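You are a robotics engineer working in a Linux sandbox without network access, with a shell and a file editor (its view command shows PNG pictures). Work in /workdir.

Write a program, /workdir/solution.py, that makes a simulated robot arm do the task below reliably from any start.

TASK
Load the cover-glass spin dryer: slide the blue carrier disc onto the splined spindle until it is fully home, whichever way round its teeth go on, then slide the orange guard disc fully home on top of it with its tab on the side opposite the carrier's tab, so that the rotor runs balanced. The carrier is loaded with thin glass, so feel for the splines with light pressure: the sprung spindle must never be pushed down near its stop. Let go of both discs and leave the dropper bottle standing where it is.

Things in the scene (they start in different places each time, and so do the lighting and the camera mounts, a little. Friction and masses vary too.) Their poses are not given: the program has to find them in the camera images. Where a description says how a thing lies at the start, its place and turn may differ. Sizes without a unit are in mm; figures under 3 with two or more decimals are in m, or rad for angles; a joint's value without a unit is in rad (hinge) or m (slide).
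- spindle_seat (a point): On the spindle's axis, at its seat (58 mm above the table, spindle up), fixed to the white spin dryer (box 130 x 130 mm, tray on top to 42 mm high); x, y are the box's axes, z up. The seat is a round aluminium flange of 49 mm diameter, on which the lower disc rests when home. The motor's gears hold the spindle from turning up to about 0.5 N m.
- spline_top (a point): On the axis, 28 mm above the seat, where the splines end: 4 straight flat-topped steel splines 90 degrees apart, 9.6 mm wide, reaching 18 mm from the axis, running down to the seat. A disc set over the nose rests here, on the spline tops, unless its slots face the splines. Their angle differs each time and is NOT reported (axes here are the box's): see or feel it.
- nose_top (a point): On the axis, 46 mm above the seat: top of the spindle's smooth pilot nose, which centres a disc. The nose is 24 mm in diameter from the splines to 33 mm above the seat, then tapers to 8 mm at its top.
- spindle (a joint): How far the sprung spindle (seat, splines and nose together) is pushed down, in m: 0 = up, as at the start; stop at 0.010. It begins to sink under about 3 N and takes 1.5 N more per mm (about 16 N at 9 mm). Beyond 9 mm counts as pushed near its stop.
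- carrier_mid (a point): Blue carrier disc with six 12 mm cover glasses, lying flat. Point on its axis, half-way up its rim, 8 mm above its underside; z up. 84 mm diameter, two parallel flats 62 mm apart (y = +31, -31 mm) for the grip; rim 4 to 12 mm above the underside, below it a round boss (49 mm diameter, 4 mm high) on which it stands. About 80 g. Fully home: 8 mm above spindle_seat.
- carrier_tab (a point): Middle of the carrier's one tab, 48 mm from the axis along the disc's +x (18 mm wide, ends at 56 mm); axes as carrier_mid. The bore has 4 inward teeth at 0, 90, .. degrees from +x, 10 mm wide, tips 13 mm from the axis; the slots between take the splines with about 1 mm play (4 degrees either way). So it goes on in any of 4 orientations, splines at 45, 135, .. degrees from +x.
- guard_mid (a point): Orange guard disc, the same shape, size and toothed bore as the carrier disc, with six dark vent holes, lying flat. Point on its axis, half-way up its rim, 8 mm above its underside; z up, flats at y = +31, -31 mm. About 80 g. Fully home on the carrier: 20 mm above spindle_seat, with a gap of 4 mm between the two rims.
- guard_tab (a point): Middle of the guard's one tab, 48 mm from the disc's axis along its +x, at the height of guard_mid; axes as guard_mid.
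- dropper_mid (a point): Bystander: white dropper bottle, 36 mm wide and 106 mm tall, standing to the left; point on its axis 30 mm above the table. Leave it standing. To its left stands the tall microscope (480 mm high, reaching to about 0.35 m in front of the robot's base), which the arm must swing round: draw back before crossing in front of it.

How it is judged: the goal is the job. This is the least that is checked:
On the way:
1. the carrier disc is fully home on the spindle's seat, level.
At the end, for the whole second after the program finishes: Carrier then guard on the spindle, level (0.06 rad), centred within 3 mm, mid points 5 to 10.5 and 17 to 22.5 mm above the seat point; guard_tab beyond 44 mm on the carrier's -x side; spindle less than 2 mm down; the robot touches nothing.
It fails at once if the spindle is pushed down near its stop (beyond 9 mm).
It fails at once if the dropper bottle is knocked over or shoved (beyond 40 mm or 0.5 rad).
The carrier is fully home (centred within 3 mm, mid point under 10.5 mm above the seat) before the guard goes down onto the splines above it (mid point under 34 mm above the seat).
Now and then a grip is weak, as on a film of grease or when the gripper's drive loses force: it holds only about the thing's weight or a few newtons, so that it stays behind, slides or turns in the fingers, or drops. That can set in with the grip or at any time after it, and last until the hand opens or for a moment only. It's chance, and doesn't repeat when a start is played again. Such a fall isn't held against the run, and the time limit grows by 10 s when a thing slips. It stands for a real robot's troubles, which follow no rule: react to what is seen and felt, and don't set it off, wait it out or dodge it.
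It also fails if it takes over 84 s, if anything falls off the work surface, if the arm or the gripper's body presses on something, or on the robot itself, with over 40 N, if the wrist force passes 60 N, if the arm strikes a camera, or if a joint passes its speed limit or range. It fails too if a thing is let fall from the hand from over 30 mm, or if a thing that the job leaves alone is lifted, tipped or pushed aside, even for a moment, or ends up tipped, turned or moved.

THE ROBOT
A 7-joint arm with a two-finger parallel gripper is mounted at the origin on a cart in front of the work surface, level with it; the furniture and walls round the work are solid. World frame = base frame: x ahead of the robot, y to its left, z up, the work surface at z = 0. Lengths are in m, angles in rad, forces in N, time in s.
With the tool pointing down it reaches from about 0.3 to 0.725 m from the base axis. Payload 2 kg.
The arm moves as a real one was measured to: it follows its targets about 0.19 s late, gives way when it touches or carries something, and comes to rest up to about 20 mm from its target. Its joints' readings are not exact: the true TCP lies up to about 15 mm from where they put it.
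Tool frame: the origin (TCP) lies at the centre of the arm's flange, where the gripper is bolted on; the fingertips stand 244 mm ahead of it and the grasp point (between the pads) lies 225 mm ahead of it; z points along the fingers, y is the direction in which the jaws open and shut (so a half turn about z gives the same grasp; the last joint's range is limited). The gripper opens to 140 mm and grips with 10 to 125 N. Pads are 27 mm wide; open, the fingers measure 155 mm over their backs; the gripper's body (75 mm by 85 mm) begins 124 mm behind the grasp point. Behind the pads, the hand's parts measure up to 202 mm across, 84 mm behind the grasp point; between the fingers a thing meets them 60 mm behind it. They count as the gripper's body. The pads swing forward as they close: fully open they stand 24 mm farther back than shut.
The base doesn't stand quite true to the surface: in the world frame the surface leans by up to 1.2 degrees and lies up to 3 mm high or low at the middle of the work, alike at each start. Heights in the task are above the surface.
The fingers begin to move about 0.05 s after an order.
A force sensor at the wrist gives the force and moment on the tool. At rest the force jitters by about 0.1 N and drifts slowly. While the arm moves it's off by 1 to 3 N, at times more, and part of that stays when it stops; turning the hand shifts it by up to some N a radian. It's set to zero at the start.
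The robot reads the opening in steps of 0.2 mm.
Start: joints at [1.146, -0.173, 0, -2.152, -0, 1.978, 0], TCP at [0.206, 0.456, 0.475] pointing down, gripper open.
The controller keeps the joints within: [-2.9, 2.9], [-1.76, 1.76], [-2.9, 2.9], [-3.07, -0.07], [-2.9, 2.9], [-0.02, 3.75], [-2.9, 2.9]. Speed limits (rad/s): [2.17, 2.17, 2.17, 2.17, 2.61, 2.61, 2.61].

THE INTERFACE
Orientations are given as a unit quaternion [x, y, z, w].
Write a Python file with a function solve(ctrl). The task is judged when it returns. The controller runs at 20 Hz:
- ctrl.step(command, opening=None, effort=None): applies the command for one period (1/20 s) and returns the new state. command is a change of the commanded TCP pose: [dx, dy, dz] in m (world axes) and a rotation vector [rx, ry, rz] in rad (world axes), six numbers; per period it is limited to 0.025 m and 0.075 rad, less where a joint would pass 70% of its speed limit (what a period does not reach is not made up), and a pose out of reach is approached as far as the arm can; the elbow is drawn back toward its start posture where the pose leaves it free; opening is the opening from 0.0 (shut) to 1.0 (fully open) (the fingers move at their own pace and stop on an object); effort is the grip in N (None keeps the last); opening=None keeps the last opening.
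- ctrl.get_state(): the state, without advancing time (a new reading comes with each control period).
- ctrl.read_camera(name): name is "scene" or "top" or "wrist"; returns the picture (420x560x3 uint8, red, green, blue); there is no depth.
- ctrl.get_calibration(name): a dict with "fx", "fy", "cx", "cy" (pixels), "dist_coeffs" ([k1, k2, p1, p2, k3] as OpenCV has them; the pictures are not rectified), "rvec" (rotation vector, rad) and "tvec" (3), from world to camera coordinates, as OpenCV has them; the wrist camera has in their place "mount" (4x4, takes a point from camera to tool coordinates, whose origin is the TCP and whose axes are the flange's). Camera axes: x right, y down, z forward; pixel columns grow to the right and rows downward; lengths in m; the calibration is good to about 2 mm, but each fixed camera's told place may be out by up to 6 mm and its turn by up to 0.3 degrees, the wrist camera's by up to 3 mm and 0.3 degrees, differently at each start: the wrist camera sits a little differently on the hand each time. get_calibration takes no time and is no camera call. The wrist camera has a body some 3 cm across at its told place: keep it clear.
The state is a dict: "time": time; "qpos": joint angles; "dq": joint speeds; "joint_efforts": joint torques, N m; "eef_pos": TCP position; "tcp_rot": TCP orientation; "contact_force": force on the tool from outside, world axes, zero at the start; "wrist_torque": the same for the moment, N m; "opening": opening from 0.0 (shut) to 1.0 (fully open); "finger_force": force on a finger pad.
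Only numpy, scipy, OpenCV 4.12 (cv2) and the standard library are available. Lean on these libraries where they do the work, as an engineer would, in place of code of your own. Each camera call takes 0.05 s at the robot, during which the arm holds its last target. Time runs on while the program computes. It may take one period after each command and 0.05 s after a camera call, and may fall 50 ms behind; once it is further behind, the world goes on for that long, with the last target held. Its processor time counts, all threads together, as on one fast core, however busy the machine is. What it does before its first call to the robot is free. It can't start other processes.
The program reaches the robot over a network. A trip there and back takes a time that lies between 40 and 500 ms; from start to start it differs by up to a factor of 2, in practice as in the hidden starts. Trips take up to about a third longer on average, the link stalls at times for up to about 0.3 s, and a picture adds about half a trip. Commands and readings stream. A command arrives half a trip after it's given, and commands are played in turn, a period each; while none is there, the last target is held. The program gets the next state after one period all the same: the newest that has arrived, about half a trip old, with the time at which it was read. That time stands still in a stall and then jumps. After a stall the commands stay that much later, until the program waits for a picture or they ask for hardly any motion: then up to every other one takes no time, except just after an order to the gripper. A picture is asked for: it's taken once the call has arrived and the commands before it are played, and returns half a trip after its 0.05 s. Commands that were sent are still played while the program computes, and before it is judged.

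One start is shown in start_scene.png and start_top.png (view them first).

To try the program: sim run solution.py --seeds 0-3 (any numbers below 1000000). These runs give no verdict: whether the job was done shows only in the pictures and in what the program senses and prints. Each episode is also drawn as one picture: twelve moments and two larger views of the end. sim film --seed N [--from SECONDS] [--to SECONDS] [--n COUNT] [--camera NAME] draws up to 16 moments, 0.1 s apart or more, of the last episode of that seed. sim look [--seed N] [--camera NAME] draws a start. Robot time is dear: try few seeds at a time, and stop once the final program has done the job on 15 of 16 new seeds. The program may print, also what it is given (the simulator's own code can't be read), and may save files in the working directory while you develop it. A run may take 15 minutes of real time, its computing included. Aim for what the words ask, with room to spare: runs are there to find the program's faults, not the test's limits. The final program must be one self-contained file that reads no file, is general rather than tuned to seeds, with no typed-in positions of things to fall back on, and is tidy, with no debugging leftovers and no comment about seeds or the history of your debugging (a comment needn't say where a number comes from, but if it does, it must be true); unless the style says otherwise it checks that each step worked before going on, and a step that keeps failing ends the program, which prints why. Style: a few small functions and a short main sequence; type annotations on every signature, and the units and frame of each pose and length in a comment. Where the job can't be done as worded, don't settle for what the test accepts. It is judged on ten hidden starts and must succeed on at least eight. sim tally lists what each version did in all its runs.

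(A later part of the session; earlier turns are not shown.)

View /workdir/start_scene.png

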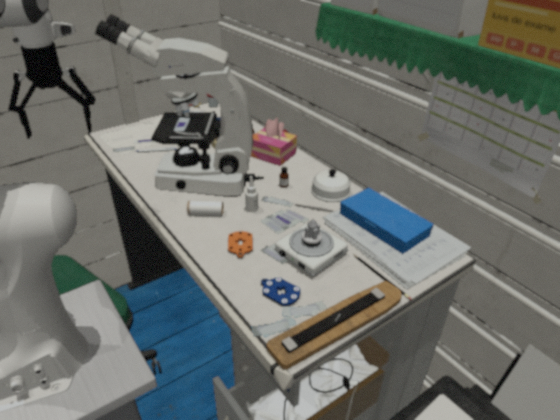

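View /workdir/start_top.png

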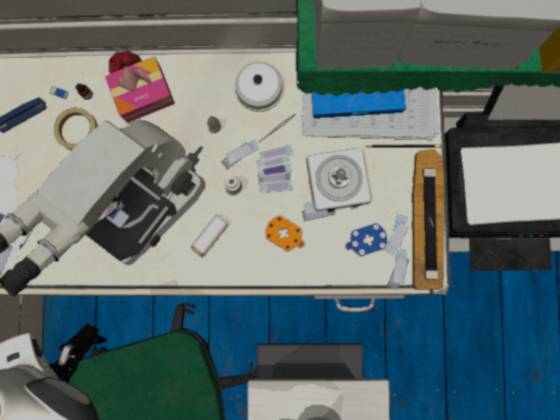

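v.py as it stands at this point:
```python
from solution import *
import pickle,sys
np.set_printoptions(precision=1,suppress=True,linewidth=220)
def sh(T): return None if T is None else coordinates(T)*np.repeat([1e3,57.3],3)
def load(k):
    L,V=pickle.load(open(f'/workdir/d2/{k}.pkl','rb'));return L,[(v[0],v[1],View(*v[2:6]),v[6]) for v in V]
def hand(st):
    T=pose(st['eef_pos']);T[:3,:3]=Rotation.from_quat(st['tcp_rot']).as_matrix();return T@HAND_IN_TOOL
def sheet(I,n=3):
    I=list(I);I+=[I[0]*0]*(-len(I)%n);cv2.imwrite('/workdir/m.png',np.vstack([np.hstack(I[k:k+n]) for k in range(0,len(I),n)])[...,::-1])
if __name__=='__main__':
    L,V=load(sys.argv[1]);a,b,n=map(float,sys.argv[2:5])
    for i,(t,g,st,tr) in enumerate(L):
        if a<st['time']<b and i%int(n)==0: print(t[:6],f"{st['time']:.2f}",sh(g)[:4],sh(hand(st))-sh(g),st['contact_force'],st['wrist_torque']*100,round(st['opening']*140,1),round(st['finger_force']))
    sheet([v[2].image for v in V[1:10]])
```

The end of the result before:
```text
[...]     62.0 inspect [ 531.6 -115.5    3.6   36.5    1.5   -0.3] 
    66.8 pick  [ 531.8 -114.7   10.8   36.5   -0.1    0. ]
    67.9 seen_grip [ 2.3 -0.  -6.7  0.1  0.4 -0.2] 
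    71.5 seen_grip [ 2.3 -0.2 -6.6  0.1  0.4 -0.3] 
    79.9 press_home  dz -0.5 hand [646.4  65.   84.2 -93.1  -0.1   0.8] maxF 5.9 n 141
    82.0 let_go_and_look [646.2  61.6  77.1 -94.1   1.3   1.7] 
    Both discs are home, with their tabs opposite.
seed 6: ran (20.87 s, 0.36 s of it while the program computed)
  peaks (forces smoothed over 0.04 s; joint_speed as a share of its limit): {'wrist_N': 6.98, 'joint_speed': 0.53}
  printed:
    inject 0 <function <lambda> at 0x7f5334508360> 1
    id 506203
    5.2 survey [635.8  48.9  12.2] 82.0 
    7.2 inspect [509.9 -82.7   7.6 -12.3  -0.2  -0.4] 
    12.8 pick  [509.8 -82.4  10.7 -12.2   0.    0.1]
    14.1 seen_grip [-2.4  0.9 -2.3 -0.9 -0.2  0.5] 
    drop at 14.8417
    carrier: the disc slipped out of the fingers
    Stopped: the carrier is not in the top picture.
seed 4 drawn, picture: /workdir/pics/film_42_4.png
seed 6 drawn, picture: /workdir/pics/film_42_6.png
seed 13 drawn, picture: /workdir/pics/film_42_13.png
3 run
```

```bash
cd /workdir; python3 v.py 822858 73.5 80 5; python3 - <<'E'
from v import *
a=load(822858)[1];b=load(506203)[1]
sheet([v[2].image for v in a[4:5]+a[7:10]+b[-2:]])
E
```

View /workdir/m.png

```text
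press_ 73.60 [ 647.9   63.5  107.8 -101.3] [-0.1 -0.6  9.7  0.1 -0.   0.6] [ 2.3  2.  -0.8] [18.9 -3.  -3.7] 59.3 48
press_ 73.85 [ 647.9   63.5  103.  -101.3] [-0.6 -1.   9.6  0.1 -0.   0.6] [ 2.   1.7 -0.3] [19.6 -2.1 -2.9] 59.3 48
press_ 74.09 [ 647.9   63.5   98.1 -101.3] [-0.7 -1.3  9.7  0.1 -0.   0.6] [2.3 2.4 0.2] [44.4 -3.9 -3.4] 59.3 48
press_ 74.34 [ 647.9   63.5   93.5 -101.3] [-0.6 -0.  10.2  0.2  0.   0.6] [ 1.9  2.2 -0.6] [30.6 -2.  -3.5] 59.3 48
press_ 74.59 [ 647.9   63.5   89.6 -101.3] [-0.5 -0.  11.   0.2  0.   0.6] [1.6 2.4 2. ] [39.9 25.4 -2.4] 59.3 48
press_ 74.80 [ 647.9   63.5   87.7 -101.3] [-0.5 -0.  12.   0.1  0.1  0.7] [1.3 2.2 3.4] [43.9 32.  -2.4] 59.3 48
press_ 75.10 [ 647.9   63.5   86.6 -101.3] [-0.4  0.  11.9  0.1  0.1  0.8] [1.1 2.1 4.6] [40.1 40.  -3.3] 59.3 48
press_ 75.35 [ 647.9   63.5   86.7 -102.5] [-0.4  0.1 11.6  1.3  0.1  0.8] [1.  2.  4.8] [39.1 43.2 -2.7] 59.3 48
press_ 75.60 [ 647.9   63.5   87.  -105.5] [-0.4  0.1 11.1  4.3  0.1  0.8] [0.8 2.2 4.9] [37.9 44.2 -3.4] 59.3 48
press_ 75.85 [ 647.9   63.5   87.2 -108.5] [-0.4  0.1 11.   5.4  0.2  0.8] [1.  2.5 5. ] [43.5 42.6 -0.6] 59.3 48
press_ 76.09 [ 647.8   63.5   87.8 -111.5] [-0.3  0.1 10.4  5.6  0.2  0.9] [1.2 1.7 5.3] [20.4 38.5 -1.5] 59.3 48
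press_ 76.34 [ 647.8   63.5   88.5 -114.5] [-0.1  0.2  9.7  5.6  0.3  0.9] [1.2 2.  5.8] [33.7 39.9 -1.5] 59.3 48
press_ 76.59 [ 647.8   63.5   89.6 -116.3] [-0.   0.2  8.7  4.5  0.4  0.9] [0.4 2.  5.7] [47.9 50.  -0.8] 59.3 48
press_ 76.84 [ 647.8   63.5   90.6 -113.3] [ 0.2  0.3  7.8 -1.5  0.5  0.9] [0.  2.2 5.2] [40.4 55.8 -1.1] 59.3 48
press_ 77.09 [ 647.5   63.5   91.3 -110.3] [ 0.5  0.4  7.2 -5.7  0.5  0.9] [-0.1  2.3  5.1] [40.8 65.9 -0.2] 59.3 48
press_ 77.35 [ 647.1   63.5   91.8 -107.3] [ 1.1  0.4  6.9 -6.3  0.5  0.9] [-0.   2.6  5.3] [57.9 70.8 -6.1] 59.3 48
press_ 77.58 [ 646.8   63.5   92.4 -104.3] [ 1.4  0.8  6.4 -6.4  0.4  0.9] [0.6 1.9 5.1] [41.1 67.5 -6.1] 59.3 48
press_ 77.85 [ 646.6   63.5   92.9 -101.3] [ 1.6  1.4  5.9 -6.2  0.4  0.9] [0.2 1.8 4.8] [30.7 62.9 -4.3] 59.3 48
press_ 78.09 [646.5  63.5  92.9 -98.3] [ 1.6  2.   6.  -6.4  0.5  0.8] [0.9 1.8 4.2] [33.6 53.7 -5.4] 59.3 48
press_ 78.34 [646.5  63.5  92.3 -95.3] [ 1.4  2.2  6.6 -6.4  0.5  0.8] [0.7 2.3 3.8] [31.8 50.9 -5.3] 59.3 48
press_ 78.60 [646.5  63.5  91.1 -92.3] [ 1.2  1.9  7.4 -6.3  0.4  0.7] [ 1.5  2.  -0.3] [19.5 21.1 -3.4] 59.3 48
press_ 78.84 [646.5  63.5  86.1 -92.3] [-0.3  0.7  7.7 -3.4  0.2  0.3] [ 2.5  2.1 -1.1] [ 35.2 -16.8  -5.1] 59.3 48
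press_ 79.09 [646.5  63.5  81.3 -92.3] [-0.1  1.3 11.4 -1.1  0.3  0.3] [1.8 2.5 0.9] [32.5 15.1 -8.4] 59.3 48
press_ 79.35 [646.5  63.5  77.8 -92.3] [-0.2  1.4 12.3 -0.9  0.3  0.5] [1.8 2.7 1.3] [ 38.7  11.3 -13. ] 59.3 48
press_ 79.59 [646.5  63.5  74.5 -92.3] [-0.1  1.4 11.8 -0.8  0.3  0.5] [1.8 2.9 1.3] [ 47.8  11.4 -14.1] 59.3 48
press_ 79.84 [646.5  63.5  72.1 -92.4] [-0.   1.5 12.1 -0.7  0.3  0.5] [1.1 2.5 3.1] [ 53.5  27.8 -13.1] 59.3 48
```

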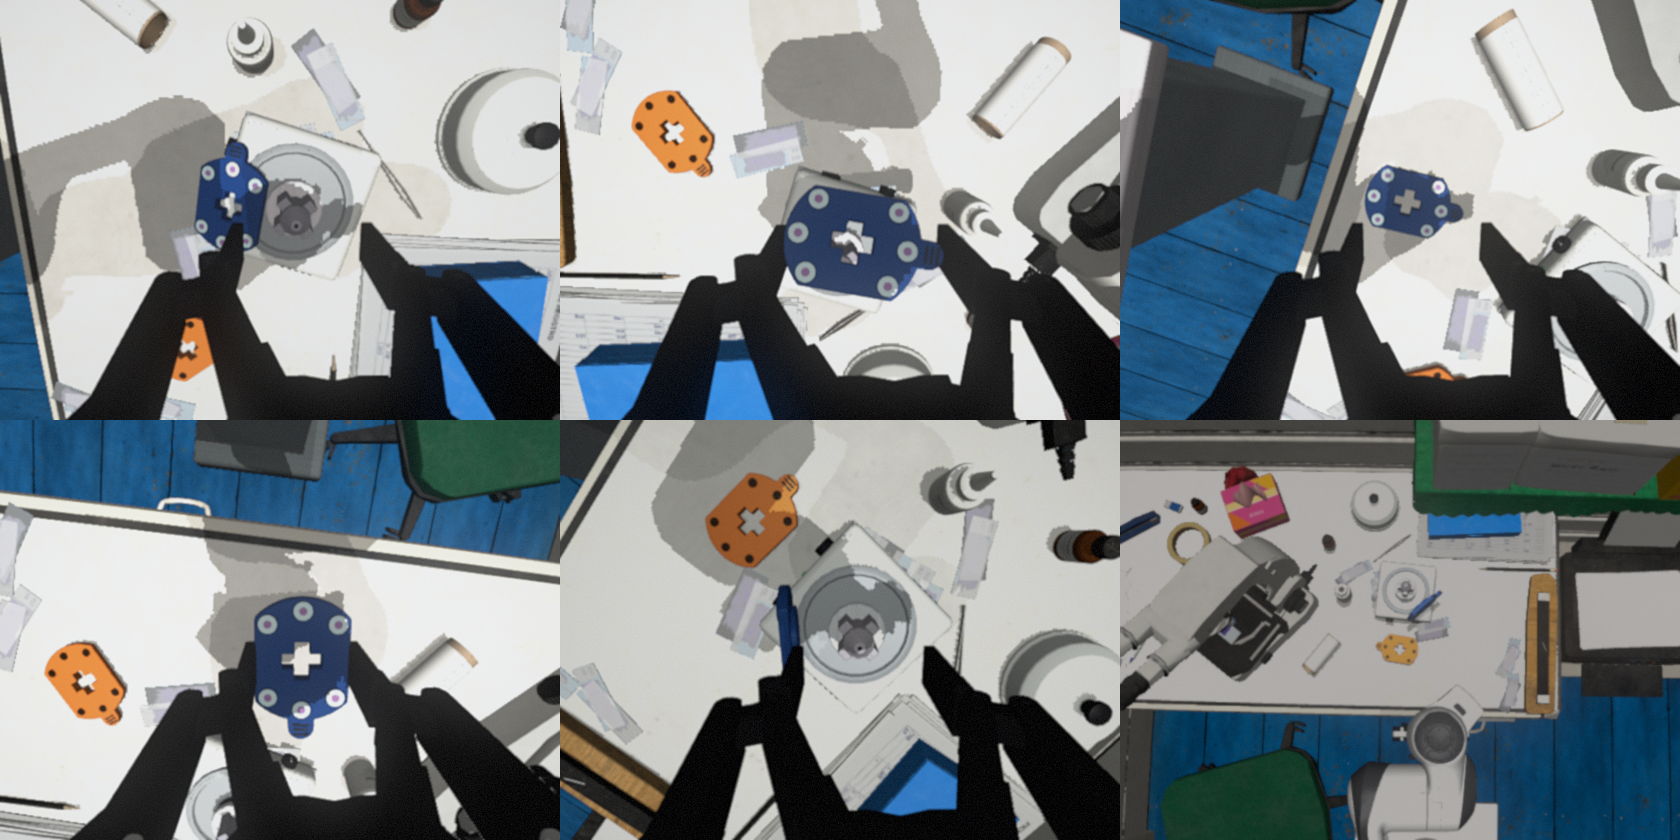

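```bash
cd /workdir; cat > t7.py <<'E'
from v import *
import glob
I=[]
for k in sorted(glob.glob('d2/*.pkl')):
    V=load(k[3:-4])[1];r=find_dryer(V[0][2],np.r_[BENCH_MID,0],.2);v=V[1][2];f=find_dryer(v,r,.035,True);a=spline_angle(v,f)
    o=[]
    for t,tt,w,h in V[2:8]:
        if w.camera[2,3]<1 and t!='place' and np.linalg.norm(h[:2,3]-f[:2])<.09:
            g=find_dryer(w,f,.015)
            if g is not None: o.append((round(tt),round(np.degrees(spline_angle(w,g)))))
    print(k,round(np.degrees(a)),o)
    c=v.project(f+[0,0,.075]);im=cv2.resize(cv2.getRectSubPix(v.image,(81,81),tuple(c)),None,fx=5,fy=5,interpolation=cv2.INTER_CUBIC)
    for q in range(4):
        for z in (SEAT_Z,SPLINE_Z):
            for p in v.project(transform(pose(f,a+q*np.pi/2),np.array([[.018,.0048,z],[.018,-.0048,z]]))): cv2.circle(im,tuple(np.int32((p-c+40.5)*5)),2,(255,0,0) if z>.06 else (0,255,0),-1)
    cv2.putText(im,k[3:-4],(5,20),0,.6,(255,255,0));I.append(im)
sheet(I,4)
E
python3 t7.py
```

View /workdir/m.png

```text
d2/506203.pkl 82 [(17, 83)]
d2/512159.pkl 39 [(31, 50)]
d2/535476.pkl 18 [(18, 55)]
d2/787204.pkl 45 [(28, 87)]
d2/802921.pkl 11 [(16, 55)]
d2/822858.pkl 37 [(16, 37), (21, 38)]
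d2/841851.pkl 52 [(27, 10)]
d2/842975.pkl 74 [(32, 76)]
d2/885399.pkl 14 []
d2/904784.pkl 37 [(19, 31)]
d2/919356.pkl 70 [(24, 7)]
d2/924962.pkl 86 [(24, 39)]
```

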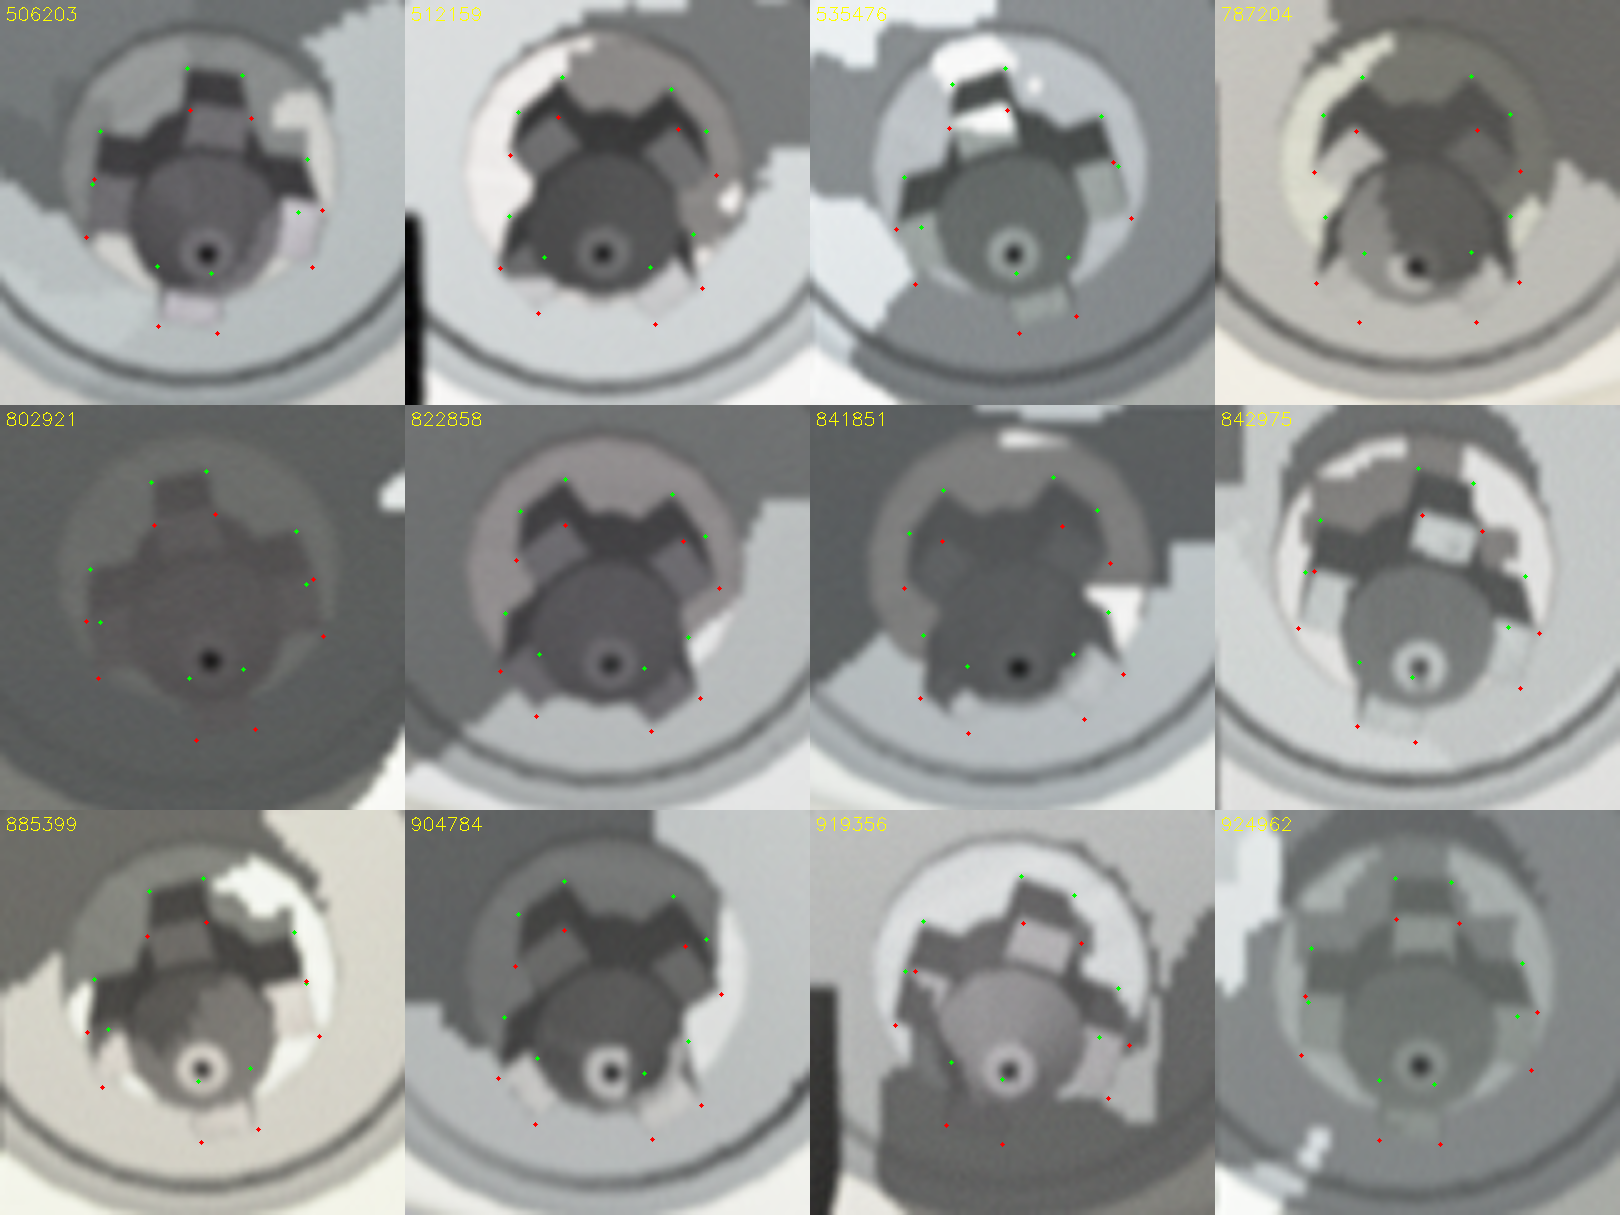

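```bash
cd /workdir; cat solution.py; awk 'length>100{print FILENAME": "FNR": "length}' solution.py
```

```text
"""Load the cover-glass spin dryer: the carrier, then the guard with its tab opposite.

Units are m, rad, N and s. A pose is a 4x4 matrix in the world frame unless said otherwise.
Disc frame: origin in the middle of the underside, x toward the tab, z up.
Hand frame: origin between the fingertips when they span a disc, x as the tool's, z toward
the wrist. So a level disc and a hand pointing down are both plain turns about z.
"""
from contextlib import suppress
from dataclasses import dataclass
from itertools import combinations, product
from typing import Any, Iterator

import cv2
import numpy as np
from numpy import ndarray as Array
from scipy.optimize import least_squares
from scipy.spatial.transform import Rotation

# Dryer: heights above the table and radii, m.
TRAY_Z, SEAT_Z, SPLINE_Z, NOSE_Z = 0.040, 0.058, 0.086, 0.104
TRAY_RADIUS = 0.0542
# Discs, m, in the disc frame: six dots (glasses or vents) in the top face, three at each end.
THICKNESS = 0.012
DOT_ANGLES = np.radians([0, 41.7, -41.7, 180, 138.3, -138.3])
DOTS = np.c_[0.0338 * np.cos(DOT_ANGLES), 0.0338 * np.sin(DOT_ANGLES), np.full(6, THICKNESS)]
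DOT_RADIUS = {"carrier": 0.0068, "guard": 0.004}
# The patch of the top picture that is searched: its middle (world x, y) and half its side, m.
BENCH_MID, BENCH_HALF = np.array([0.56, 0.02]), 0.26
# The wall shelf overhangs the bench beyond and to the right of this corner (world x, y as the
# arm reads them, m); the wrist's axis keeps the clearance (m) from it.
SHELF_CORNER, CLEARANCE = np.array([0.684, 0.026]), 0.056

PERIOD = 0.05  # s
HAND_IN_TOOL = np.array([[1, 0, 0, 0], [0, -1, 0, 0], [0, 0, -1, 0.2406], [0, 0, 0, 1.0]])  # m
OPEN, HOLDING = 0.55, 0.435  # openings: clear of a disc's flats, and on them
TOUCH_LIFT = 0.0048  # m the open hand rises from the table to grip; the pads then swing forward
GRIP_Z = 0.0035  # m, fingertips above a held disc's underside
CLOSE_FORCE, GRIP_FORCE, PRESS_FORCE = 15.0, 40.0, 5.0  # N
CARRY_Z = 0.124  # m above the table: a held disc clears the nose and the bottle
YAW_RANGE = 2.65  # rad the hand may turn from the arm's bearing
LEVEL_AXES = np.array([1, 1, 0, 1, 1, 1])  # all of a twist but its height
ATTEMPTS = 5

# Arm: modified DH rows (a in m, d in m, twist in quarter turns), and a model of its give that
# matches logged motion: joint springs (N m/rad), TCP springs (N/m, N m/rad), friction (N m).
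LINKS = [(0, 0.333, 0), (0, 0, -1), (0, 0.316, 1), (0.0825, 0, 1), (-0.0825, 0.384, -1),
         (0, 0, 1), (0.088, 0.107, 1)]
JOINT_SPRINGS = np.diag([40.0, 30, 50, 25, 35, 25, 10])
TCP_SPRINGS = np.diag([400.0, 400, 400, 15, 15, 15])
FRICTION = np.array([0.85, 1.05, 0.7, 0.85, 0.7, 0.58, 0.5])


class StepFailed(Exception):
    """A step did not have the result it should have."""


# ---------------------------------------------------------------- geometry

def pose(position: Any, yaw: float = 0.0, pitch: float = 0.0, roll: float = 0.0) -> Array:
    """Pose from a position (m) and z-y-x Euler angles (rad)."""
    matrix = np.eye(4)
    matrix[:3, :3] = Rotation.from_euler("ZYX", [yaw, pitch, roll]).as_matrix()
    matrix[:3, 3] = position
    return matrix


def coordinates(frame: Array) -> Array:
    """x, y, z (m), yaw, pitch, roll (rad) of a pose."""
    return np.r_[frame[:3, 3], Rotation.from_matrix(frame[:3, :3]).as_euler("ZYX")]


def yaw_of(frame: Array) -> float:
    return float(np.arctan2(frame[1, 0], frame[0, 0]))


def tilt_of(frame: Array) -> float:
    return float(np.arccos(min(frame[2, 2], 1.0)))


def wrap(angle: float) -> float:
    return (angle + np.pi) % (2 * np.pi) - np.pi


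def transform(frame: Array, points: Array) -> Array:
    return points @ frame[:3, :3].T + frame[:3, 3]


def twist(goal: Array, start: Array) -> Array:
    """Shift (m) and rotation vector (rad), in world axes, from one pose to another."""
    turn = Rotation.from_matrix(goal[:3, :3] @ start[:3, :3].T)
    return np.r_[goal[:3, 3] - start[:3, 3], turn.as_rotvec()]


def displaced(frame: Array, change: Array) -> Array:
    """The pose after a twist (m, rad, world axes)."""
    moved = pose(frame[:3, 3] + change[:3])
    moved[:3, :3] = Rotation.from_rotvec(change[3:]).as_matrix() @ frame[:3, :3]
    return moved


def from_vectors(shift: Array, turn: Array) -> Array:
    """Pose from OpenCV's translation (m) and rotation vector (rad)."""
    return displaced(np.eye(4), np.r_[np.ravel(shift), np.ravel(turn)])


def circle(radius: float, z: float = 0.0, count: int = 24) -> Array:
    """Points (m) on a level circle round the z axis."""
    angles = np.arange(count) * 2 * np.pi / count
    return np.c_[radius * np.cos(angles), radius * np.sin(angles), np.full(count, z)]


def jacobian(joints: Array) -> Array:
    """TCP twist (world axes) per joint turn."""
    frame, frames = np.eye(4), []
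    for (a, d, quarters), angle in zip(LINKS, joints):
        frame = frame @ pose([a, 0, 0], roll=quarters * np.pi / 2) @ pose([0, 0, d], angle)
        frames.append(frame)
    axes, origins = np.array(frames)[:, :3, 2], np.array(frames)[:, :3, 3]
    return np.r_[np.cross(axes, origins[-1] - origins).T, axes.T]


def clear_of_shelf(hand: Array) -> Array:
    """The hand pose, leaned back about the fingertips if the wrist would else reach the shelf."""
    lever = 0.4  # m from the fingertips up to the part of the wrist that is at risk
    x, y, z = transform(hand, np.array([0, 0, lever]))
    farthest = SHELF_CORNER[0] - CLEARANCE + max(y - SHELF_CORNER[1], 0) ** 2 / (2 * CLEARANCE)
    lean = max(x - farthest, 0) / lever * np.clip((z - 0.44) / 0.04, 0, 1)
    return displaced(hand, np.array([0, 0, 0, 0, -lean, 0]))


# ---------------------------------------------------------------- vision

@dataclass
class View:
    """An RGB picture, its camera matrix (pixels), distortion and camera pose."""
    image: Array
    matrix: Array
    distortion: Array
    camera: Array

    def project(self, points: Array) -> Array:
        """Pixels of world points (m)."""
        local = transform(np.linalg.inv(self.camera), points)
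        flat = local[..., :2] / local[..., 2:]
        flat = flat * (1 + self.distortion[0] * (flat ** 2).sum(-1, keepdims=True))
        return flat * np.diag(self.matrix)[:2] + self.matrix[:2, 2]

    def sample(self, layer: Array, points: Array) -> Array:
        """Values of a picture layer at a 2D array of world points (m)."""
        return cv2.remap(layer, self.project(points).astype(np.float32), None, cv2.INTER_LINEAR)


def level_grid(middle: Array, half: float, z: float) -> Array:
    """World points (m) 1 mm apart on a level square; x grows with the column, y with the row."""
    steps = np.arange(-half, half, 0.001)
    x, y = np.meshgrid(middle[0] + steps, middle[1] + steps)
    return np.dstack([x, y, np.full_like(x, z)])


def paint(image: Array, name: str) -> Array:
    """Mask of the disc's colour, in light and shadow alike."""
    red, _, blue = cv2.split(cv2.GaussianBlur(image.astype(np.float32), (0, 0), 0.7))
    warmth = (red - blue) / (red + blue + 20)
    warmth -= np.median(warmth[red > np.median(red) - 1])  # the light's tint on the white bench
    return np.uint8(warmth < -0.11 if name == "carrier" else warmth > 0.2)


def log_layer(channel: Array) -> Array:
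    """Log brightness, in which an edge is as strong in shadow as in light."""
    return np.log(channel.astype(np.float32) + 10)


def edge_directions(layer: Array) -> Array:
    """Two-channel gradient whose length is near 1 on any clear edge."""
    gradient = np.dstack([cv2.Sobel(layer, -1, 1, 0), cv2.Sobel(layer, -1, 0, 1)])
    return gradient / (np.linalg.norm(gradient, axis=2, keepdims=True) + 0.1)


def fit_circles(view: View, layer: Array, guess: Array, centres: Array, radius: float,
                free: int) -> tuple[Array, float]:
    """Fit a pose to level circles (m, in its frame) across which the layer rises outward.

    Fitted are the first `free` of: the six entries of the twist, then the radius. Returns the
    pose and the share of the circles' length on which an edge agrees with it.
    """
    spokes = np.tile(circle(1.0, count=120 // len(centres)), (len(centres), 1))
    points = np.repeat(centres, 120 // len(centres), axis=0) + radius * spokes
    for reach in (0.003, 0.002):
        offsets = np.linspace(-reach, reach, 31)
        lines = transform(guess, points[:, None] + spokes[:, None] * offsets[:, None])
        profiles = cv2.GaussianBlur(view.sample(layer, lines), (9, 1), 2)
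        slopes = np.nan_to_num(np.gradient(profiles, offsets, axis=1))
        peaks = slopes.argmax(1)
        found = (slopes.max(1) > 15) & (peaks > 1) & (peaks < 29)
        if found.sum() < 12:
            return guess, 0.0
        edges = view.project(lines[found, peaks[found]])
        along = view.project(transform(guess, points + 1e-4 * np.cross(spokes, [0, 0, 1])))
        along = (along - view.project(transform(guess, points)))[found]
        normals = along[:, ::-1] * [1, -1] / np.linalg.norm(along, axis=1, keepdims=True)

        def misfit(values: Array) -> Array:
            """Pixels by which the circles miss the edges."""
            values = np.pad(values, (0, 7 - free))
            rims = transform(displaced(guess, values[:6]), (points + values[6] * spokes)[found])
            return ((view.project(rims) - edges) * normals).sum(1)

        fit = least_squares(misfit, np.zeros(free), loss="cauchy", f_scale=0.4, x_scale="jac",
                            ftol=1e-3)
        change = np.pad(fit.x, (0, 7 - free))
        guess, points = displaced(guess, change[:6]), points + change[6] * spokes
    return guess, float(np.exp(-(fit.fun / 0.7) ** 2).sum() / len(points))


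def find_dryer(view: View, near: Array, half: float, fit_height: bool = False) -> Array | None:
    """Foot of the spindle's axis on the table (world, m) from the tray's rim, or None.

    Looks within `half` (m) of `near`, whose height is kept unless it is to be fitted.
    """
    gray = cv2.cvtColor(view.image, cv2.COLOR_RGB2GRAY)
    hidden = paint(view.image, "carrier") | paint(view.image, "guard") | (gray < 25)
    layer = np.where(cv2.dilate(hidden, np.ones((5, 5))), np.nan, log_layer(gray))
    offsets = np.dstack(np.meshgrid(*[np.arange(-60, 61) * 0.001] * 2))
    radii = np.linalg.norm(offsets, axis=2, keepdims=True) + 1e-9
    ring = np.exp(-((radii - TRAY_RADIUS) / 0.002) ** 2)
    template = np.float32(ring / ring.sum() * offsets / radii)
    matches = []
    for lift in np.arange(-0.024, 0.025, 0.008) if fit_height else [0.0]:
        grid = level_grid(near, half + 0.06, near[2] + TRAY_Z + lift)
        edges = np.nan_to_num(edge_directions(view.sample(layer, grid)))
        _, score, _, (column, row) = cv2.minMaxLoc(cv2.matchTemplate(edges, template, cv2.TM_CCORR))
        matches.append((score, *grid[row + 60, column + 60]))
    score, *middle = max(matches)
    tray, share = fit_circles(view, layer, pose(middle), np.zeros((1, 3)), TRAY_RADIUS,
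                              3 if fit_height else 2)
    return tray[:3, 3] - [0, 0, TRAY_Z] if score > 0.12 and share > 0.15 else None


def spline_angle(view: View, foot: Array) -> float:
    """World yaw (rad) of one spline: the one at which a drawing of the spindle fits best."""
    zoom, half = 2, 48  # the crop's half side is in pixels
    middle = view.project(foot + [0, 0, SPLINE_Z - 0.008])
    crop = cv2.getRectSubPix(view.image, (2 * half + 1, 2 * half + 1), tuple(middle))
    gray = cv2.resize(cv2.cvtColor(crop, cv2.COLOR_RGB2GRAY), None, fx=zoom, fy=zoom)
    edges = edge_directions(2 * cv2.GaussianBlur(log_layer(gray), (0, 0), 1.0))
    bar = np.array([[x, y, z] for z in (SPLINE_Z, SEAT_Z)
                    for x in (-0.018, 0.018) for y in (-0.0048, 0.0048)])
    bars = [bar, transform(pose([0, 0, 0], np.pi / 2), bar)]
    core = np.r_[circle(0.012, SEAT_Z), circle(0.012, SPLINE_Z)]
    nose = np.r_[circle(0.012, SPLINE_Z), circle(0.012, SPLINE_Z + 0.005), circle(0.004, NOSE_Z)]
    parts = [(core, 0), (bars[0], 0), (bars[1], 0), (bars[0][:4], 90), (bars[1][:4], 90), (nose, 0)]

    def score(angle: float) -> float:
        drawing = np.full(gray.shape, 255, np.uint8)
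        for points, shade in parts:
            pixels = view.project(transform(pose(foot, angle), points)) - middle + half
            outline = cv2.convexHull(np.int32(((pixels + 0.5) * zoom - 0.5) * 16))
            cv2.fillConvexPoly(drawing, outline, shade, cv2.LINE_AA, 4)
        smooth = cv2.GaussianBlur(np.float32(drawing[3:-3, 3:-3]), (0, 0), 1.2)
        model = np.dstack([cv2.Sobel(smooth, -1, 1, 0), cv2.Sobel(smooth, -1, 0, 1)])
        return float(cv2.matchTemplate(edges, model, cv2.TM_CCORR_NORMED).max())

    coarse = max(np.radians(np.arange(0, 90, 5)), key=score)
    return float(max(coarse + np.radians(np.arange(-4, 5)), key=score))


def spot_disc(view: View, name: str) -> Array:
    """Rough pose of a disc on the bench, from its outline in the top picture."""
    grid = level_grid(BENCH_MID, BENCH_HALF, THICKNESS)[::2, ::2]
    mask = view.sample(np.float32(paint(view.image, name)), grid)
    half = 30  # cells of 2 mm
    cells = level_grid(np.zeros(2), 0.002 * half + 0.0005, 0)[::2, ::2]
    matches = []
    for yaw in np.radians(np.arange(0, 360, 10)):
        x, y, _ = cv2.split(transform(pose([0, 0, 0], -yaw), cells))
        body = (np.hypot(x, y) < 0.042) & (np.abs(y) < 0.031) & (np.hypot(x, y) > 0.01)
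        outline = np.float32(body | (np.hypot(x - 0.047, y) < 0.009))
        scores = cv2.matchTemplate(mask, outline - outline.mean(), cv2.TM_CCORR)
        _, score, _, (column, row) = cv2.minMaxLoc(scores / outline.var() / outline.size)
        matches.append((score, *grid[row + half, column + half, :2], yaw))
    score, x, y, yaw = max(matches)
    if score < 0.45:
        raise StepFailed(f"the {name} is not in the top picture")
    return pose([x, y, 0], yaw)


def dot_candidates(view: View, name: str, mask: Array) -> Array:
    """Pixels of the round gaps in a disc's colour."""
    if name == "guard":
        red = view.image[..., 0]
        mask = mask & (red > 0.6 * cv2.morphologyEx(red, cv2.MORPH_CLOSE, np.ones((15, 15))))
    gaps = cv2.morphologyEx(mask, cv2.MORPH_BLACKHAT, np.ones((21, 21)))
    gaps = cv2.morphologyEx(gaps, cv2.MORPH_OPEN, np.ones((3, 3)))
    _, _, stats, centres = cv2.connectedComponentsWithStats(gaps)
    width, height, area = stats[:, 2:].T
    smallest = 50 if name == "carrier" else 14
    return centres[(area > smallest) & (area < 500) & (area > 0.35 * np.maximum(width, height) ** 2)]


def dot_matches(pixels: Array) -> Iterator[tuple[Array, Array]]:
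    """Disc dots (m) and their pixels, for each way that at least five dots fit.

    Opposite dots share their midpoint however the disc leans; two such pairs fix the rest.
    """
    pairs = [((a + b) / 2, (a - b) / 2) for a, b in combinations(pixels, 2)
             if 20 < np.linalg.norm(a - b) < 140]
    for (middle, first), (other, second) in combinations(pairs, 2):
< truncated lines 308-378 >
... axes on which the error is integrated."""
        target = clear_of_shelf(self.goal) @ np.linalg.inv(HAND_IN_TOOL)
        error = twist(target, self.tcp())
        cap = np.repeat([0.004, 0.015], 3)
        self.trim += 1.4 * PERIOD * np.clip(error, -cap, cap) * trim
        jac = jacobian(self.state["qpos"])
        torque = 0.85 * FRICTION * np.clip(np.linalg.pinv(jac) @ error / 0.002, -1, 1)
        lead = jac @ np.linalg.solve(JOINT_SPRINGS + jac.T @ TCP_SPRINGS @ jac, torque)
        command = twist(displaced(target, self.trim + lead), self.sent)
        command /= max(1, np.linalg.norm(command[:3]) / 0.022, np.linalg.norm(command[3:]) / 0.07)
        self.sent = displaced(self.sent, command)
        self.state = self.ctrl.step(command, opening=opening,
                                    effort=GRIP_FORCE if self.holding else CLOSE_FORCE)
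        if self.holding and self.state["opening"] < HOLDING - 0.06:
            self.holding = False
            raise StepFailed("the disc slipped out of the fingers")

    def move(self, goal: Array, speed: float = 0.2) -> None:
        """Lead the goal to a hand pose at a mean speed (m/s); yaw never passes through pi."""
        start = coordinates(self.goal)
        change = coordinates(goal) - start
        duration = max(np.linalg.norm(change[:3]) / speed, np.abs(change[3:]).max() / 0.9,
                       2 * np.linalg.norm(change[:3]) ** 0.5)
        unloaded = self.load()[2]
        for share in np.linspace(0, 1, int(duration / PERIOD) + 2)[1:]:
            if change[2] < -0.005 and self.load()[2] - unloaded > 7.0:
                self.goal = self.hand()
                raise StepFailed("the hand ran into something")
            now = start + change * share ** 2 * (3 - 2 * share)
            self.goal = pose(now[:3], *now[3:])
            self.tick()

    def settle(self, tolerance: float = 0.001, limit: float = 2.0) -> None:
        """Wait until the hand rests within the tolerance (m) of the goal, or for `limit` s."""
        for count in range(int(limit / PERIOD)):
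            before, time = self.hand(), self.state["time"]
            self.tick(trim=float(count > 7))
            error, step = (np.linalg.norm(twist(other, self.hand()) * np.repeat([1, 0.1], 3))
                           for other in (clear_of_shelf(self.goal), before))
            if count > 4 and error < tolerance and step < 0.0003 and self.state["time"] > time:
                return

    def rise(self, z: float) -> None:
        """Take the fingertips straight up to at least the height z (m), ending level."""
        self.move(pose([*self.goal[:2, 3], max(z, self.goal[2, 3])], yaw_of(self.goal)))

    def fingers(self, opening: float) -> None:
        self.holding = False
        for _ in range(12):
            self.tick(opening=opening)

    def look(self, name: str = "wrist") -> View:
        image, told = self.ctrl.read_camera(name), self.ctrl.get_calibration(name)
        self.state = self.ctrl.get_state()
        if name == "wrist":
            camera = self.tcp() @ told["mount"]
        else:
            camera = np.linalg.inv(from_vectors(told["tvec"], told["rvec"]))
        matrix = np.array([[told["fx"], 0, told["cx"]], [0, told["fy"], told["cy"]], [0, 0, 1]])
        return View(image, matrix, np.asarray(told["dist_coeffs"], float), camera)

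    def touch_down(self, lowest: float) -> bool:
        """Lower the hand until it feels something (True) or reaches the height `lowest` (m)."""
        unloaded = self.load()[2]
        while self.hand()[2, 3] > lowest and self.goal[2, 3] > lowest - 0.02:
            if self.load()[2] - unloaded > 3.0:
                return True
            self.goal = pose([0, 0, -0.02 * PERIOD]) @ self.goal
            self.tick(trim=LEVEL_AXES)
        return False


# ---------------------------------------------------------------- the job

@dataclass
class Job:
    """Where one disc has to go."""
    name: str
    foot: Array  # the spindle's axis on the table: world, m
    height: float  # of the disc's underside above the table when home, m
    tab_yaws: list[float]  # world yaws of the tab at which it should go on, rad

    def is_done(self, disc: Array) -> bool:
        """Whether a disc seen at this pose is home, and the right way round if that matters."""
        offset = disc[:3, 3] - self.foot - [0, 0, self.height]
        turned = self.name == "guard" and abs(wrap(yaw_of(disc) - self.tab_yaws[0])) > 0.25
        return (np.linalg.norm(offset[:2]) < 0.012 and abs(offset[2]) < 0.007
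                and tilt_of(disc) < 0.09 and not turned)


def within_turn(yaw: float, position: Array) -> bool:
    """Whether the last joint can give the hand this world yaw (rad) at a world position (m)."""
    return abs(wrap(yaw) - np.arctan2(position[1], position[0])) < YAW_RANGE


def plan_turns(arm: Arm, job: Job, disc: Array) -> tuple[float, float]:
    """The hand's yaw on the disc (0 or pi) and the tab's world yaw, for the least turning (rad).

    The carrier goes on so that the guard can follow it with the hand either way round.
    """
    options = []
    for flip, tab in product((0.0, np.pi), job.tab_yaws):
        start, end = wrap(yaw_of(disc) + flip), wrap(tab + flip)
        if (within_turn(start, disc[:3, 3]) and within_turn(end, job.foot)
                and (job.name == "guard" or within_turn(end + np.pi, job.foot))):
            options.append((abs(start - yaw_of(arm.goal)) + abs(end - start), flip, tab))
    if not options:
        raise StepFailed("the wrist cannot turn far enough")
    return min(options)[1:]


def inspect(arm: Arm, job: Job, rough: Array) -> Array:
    """Hover over a disc's rough pose, ready to grip, and return its exact pose."""
    yaw = yaw_of(rough) + plan_turns(arm, job, rough)[0]
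    for shift in (0.0, 0.025, -0.025):  # m along the hand's x, for another view if one fails
        arm.move(pose([*rough[:2, 3], job.foot[2] + CARRY_Z], yaw) @ pose([shift, 0, 0]))
        arm.settle(0.01)
        disc = find_disc(arm.look(), job.name)
        if disc is not None:
            return disc
    raise StepFailed(f"the {job.name} is not seen face up in the wrist picture")


def pick(arm: Arm, job: Job, disc: Array, flip: float) -> None:
    """Grip a disc by its flats; on the table, the fingertips feel for their height."""
    on_table = disc[2, 3] - job.foot[2] < 0.015 and tilt_of(disc) < 0.1
    if on_table:
        disc = pose(disc[:3, 3], yaw_of(disc))
    grasp = disc @ pose([0, 0, GRIP_Z], flip)
    above = grasp @ pose([0, 0, 0.015])
    arm.move(pose([*above[:2, 3], arm.goal[2, 3]], yaw_of(grasp)))
    arm.move(above, 0.1 if on_table else 0.03)
    arm.settle(0.003)
    if on_table:
        if not arm.touch_down(disc[2, 3] - 0.014) or arm.hand()[2, 3] > disc[2, 3] + 0.005:
            raise StepFailed("the fingertips did not meet the table beside the disc")
        grasp[2, 3] = arm.hand()[2, 3] + TOUCH_LIFT
        arm.goal = grasp
    else:
        arm.move(grasp, 0.02)
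    arm.settle(0.0015, 1.2)
    arm.fingers(0.0)
    if abs(arm.state["opening"] - HOLDING) > 0.025:
        raise StepFailed("the fingers did not close on the flats")
    arm.holding = True


def seen_grip(arm: Arm, view: View, name: str) -> Array:
    """Pose of the held disc in the hand frame; fails unless it sits squarely there."""
    disc = find_disc(view, name)
    if disc is None:
        raise StepFailed("the disc is not seen in the hand")
    grip = np.linalg.inv(arm.hand()) @ disc
    if tilt_of(grip) > 0.1 or abs(grip[0, 3]) > 0.014 or abs(grip[2, 3] + GRIP_Z) > 0.007:
        raise StepFailed("the disc has shifted in the fingers")
    return grip


def press_home(arm: Arm, home_z: float, splines_z: float) -> None:
    """Slide the held disc down with light pressure, twisting it while it rests on the splines.

    home_z and splines_z are the hand's world heights (m) with the disc home and on the spline
    tops. The hand gives way to side loads and to torque about the spindle.
    """
    unloaded = arm.load()
    inward = -np.sign(yaw_of(arm.goal))  # the way in which the last joint has room
    sweep = list(inward * np.radians(np.repeat([-0.6, 0.6], [26, 175])))  # rad per period
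    pressed = 0  # periods for which the disc has met resistance
    for _ in range(int(18 / PERIOD)):
        load, z = arm.load() - unloaded, arm.hand()[2, 3]
        pressed = pressed + 1 if load[2] > 0.6 * PRESS_FORCE else 0
        on_splines = abs(z - splines_z) < 0.007
        if (z < home_z + 0.006 and pressed > 3) or z < home_z - 0.007:
            return
        if not sweep or (pressed > 50 and not on_splines):
            break
        change = np.zeros(6)
        change[:2] = 0.002 * (load[:2] - np.clip(load[:2], -1.5, 1.5)) * PERIOD
        change[2] = 0.004 * np.clip(load[2] - PRESS_FORCE, -5, 5) * PERIOD
        change[5] = 0.8 * (load[5] - np.clip(load[5], -0.1, 0.1)) * PERIOD
        if on_splines and pressed > 10 and abs(load[5]) < 0.15:
            change[5] += sweep.pop(0)
        arm.goal = displaced(arm.goal, change)
        arm.tick(trim=LEVEL_AXES * (z > splines_z + 0.012))
    if arm.hand()[2, 3] > splines_z - 0.007:  # any lower, it is on the splines and may be let go
        raise StepFailed("the disc did not go onto the splines")


def place(arm: Arm, job: Job, tab_yaw: float) -> None:
    """Carry the held disc over the spindle, slide it home with its tab at a world yaw (rad)."""
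    arm.rise(job.foot[2] + CARRY_Z)
    arm.settle(limit=0.3)
    grip = seen_grip(arm, arm.look(), job.name)
    arm.move(pose(job.foot + [0, 0, CARRY_Z - GRIP_Z], tab_yaw) @ np.linalg.inv(grip))
    arm.settle(0.005)
    view = arm.look()
    grip, axis = seen_grip(arm, view, job.name), find_dryer(view, job.foot, 0.01)
    axis = job.foot if axis is None else axis  # the disc may hide the tray
    start = NOSE_Z + 0.004
    arm.move(pose(axis + [0, 0, start], tab_yaw) @ np.linalg.inv(grip))
    arm.settle(0.0015, 1.5)
    press_home(arm, arm.goal[2, 3] - start + job.height, arm.goal[2, 3] - start + SPLINE_Z)
    arm.goal = pose(arm.hand()[:3, 3], yaw_of(arm.hand()), *coordinates(arm.goal)[4:])
    arm.settle(0.002, 0.4)
    arm.fingers(OPEN)


def fetch_leaning(arm: Arm, job: Job, disc: Array) -> None:
    """Grip a fallen disc that leans on something, with the hand upright and the jaws level."""
    slope = np.arctan2(disc[1, 2], disc[0, 2])  # world yaw of the way downhill
    yaw = min(wrap(slope), wrap(slope + np.pi), key=abs)
    body = np.clip(circle(0.042), [-1, -0.031, 0], [1, 0.031, 0])
    outline = np.r_[body, circle(0.009) + [0.047, 0, 0]]
    across = transform(np.linalg.inv(pose(disc[:3, 3], yaw)) @ disc, outline)[:, 1]
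    grasp = pose(disc[:3, 3], yaw) @ pose([0, (across.max() + across.min()) / 2, 0])
    arm.fingers((np.ptp(across) + 0.018) / 0.14)
    arm.move(pose([*grasp[:2, 3], arm.goal[2, 3]], yaw))
    arm.move(pose([0, 0, 0.02]) @ grasp, 0.05)
    arm.settle(0.003)
    if arm.touch_down(grasp[2, 3] - 0.004):
        arm.goal = pose([0, 0, 0.008]) @ arm.hand()
    arm.settle(0.002, 0.8)
    arm.fingers(0.0)


def put_back(arm: Arm, job: Job, spot: Array) -> None:
    """Set a badly held disc down on the table, with the hand at a free spot (a pose)."""
    arm.holding = False
    arm.rise(job.foot[2] + CARRY_Z + 0.03)  # it may hang low
    arm.settle(limit=0.3)
    disc = find_disc(arm.look(), job.name)
    if disc is None or np.linalg.norm(disc[:3, 3] - arm.hand()[:3, 3]) < 0.03:
        arm.move(pose([*spot[:2, 3], arm.goal[2, 3]], yaw_of(spot)))
        with suppress(StepFailed):  # a low-hanging disc meets the table early
            arm.move(pose([0, 0, 0.03]) @ spot, 0.07)
            arm.settle(0.003, 0.5)
            arm.touch_down(spot[2, 3] - 0.01)
    arm.fingers(max(OPEN, arm.state["opening"] + 0.12))


def let_go_and_look(arm: Arm, job: Job) -> Array:
    """Open the hand, rise, and return the disc's pose wherever it lies now."""
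    if arm.state["opening"] < OPEN - 0.05:
        arm.fingers(OPEN)
    arm.rise(job.foot[2] + CARRY_Z)
    arm.tick(opening=OPEN)
    arm.settle(0.008, 1.0)
    disc = find_disc(arm.look(), job.name)
    if disc is None:
        arm.move(pose([0.32, 0.0, job.foot[2] + CARRY_Z + 0.02]))  # out of the top camera's way
        arm.settle(0.01)
        disc = inspect(arm, job, spot_disc(arm.look("top"), job.name))
    return disc


def load_disc(arm: Arm, job: Job, rough: Array) -> Array:
    """Put the disc that lies at a rough pose home on the spindle; returns its pose there."""
    disc = inspect(arm, job, rough)
    spot = pose(disc[:3, 3], yaw_of(arm.goal))
    for _ in range(ATTEMPTS):
        try:
            if tilt_of(disc) > 0.15 and np.linalg.norm(disc[:2, 3] - job.foot[:2]) > 0.02:
                fetch_leaning(arm, job, disc)
                put_back(arm, job, spot)
            else:
                flip, tab_yaw = plan_turns(arm, job, disc)
                pick(arm, job, disc, flip)
                place(arm, job, tab_yaw)
        except StepFailed as problem:
            print(f"{job.name}: {problem}")
            if arm.holding:
                put_back(arm, job, spot)
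        disc = let_go_and_look(arm, job)
        if job.is_done(disc):
            return disc
        if np.linalg.norm(disc[:2, 3] - arm.goal[:2, 3]) > 0.03:
            disc = inspect(arm, job, disc)
    raise StepFailed(f"the {job.name} is not home after {ATTEMPTS} attempts")


def swing_in(arm: Arm) -> None:
    """Draw back and swing round the microscope, to the front of the bench."""
    arm.tick(opening=OPEN)
    arm.move(pose([0.22, 0.24, 0.19], 0.83), 0.25)
    arm.move(pose([0.38, 0.05, 0.17], 0.15), 0.25)


def survey(arm: Arm, top: View) -> tuple[Array, float]:
    """The spindle's foot (world, m) and a spline's world yaw (rad), seen from close above."""
    rough = find_dryer(top, np.r_[BENCH_MID, 0], 0.2)
    if rough is None:
        raise StepFailed("the dryer is not in the top picture")
    for yaw in (0.0, 0.6, -0.6):
        arm.move(pose(rough + [0, 0, CARRY_Z + 0.018], yaw))
        arm.settle(0.006)
        view = arm.look()
        foot = find_dryer(view, rough, 0.035, fit_height=True)
        if foot is not None:
            return foot, spline_angle(view, foot)
    raise StepFailed("the dryer is not in the wrist picture")


def solve(ctrl: Any) -> None:
    arm = Arm(ctrl)
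    try:
        top = arm.look("top")
        carrier, guard = spot_disc(top, "carrier"), spot_disc(top, "guard")
        swing_in(arm)
        foot, spline = survey(arm, top)
        fits = [spline + np.pi / 4 + quarter * np.pi / 2 for quarter in range(4)]
        carrier = load_disc(arm, Job("carrier", foot, SEAT_Z, fits), carrier)
        load_disc(arm, Job("guard", foot, SEAT_Z + THICKNESS, [yaw_of(carrier) + np.pi]), guard)
        print("Both discs are home, with their tabs opposite.")
    except StepFailed as problem:
        print(f"Stopped: {problem}.")
solution.py: 297: 101
solution.py: 322: 103
```

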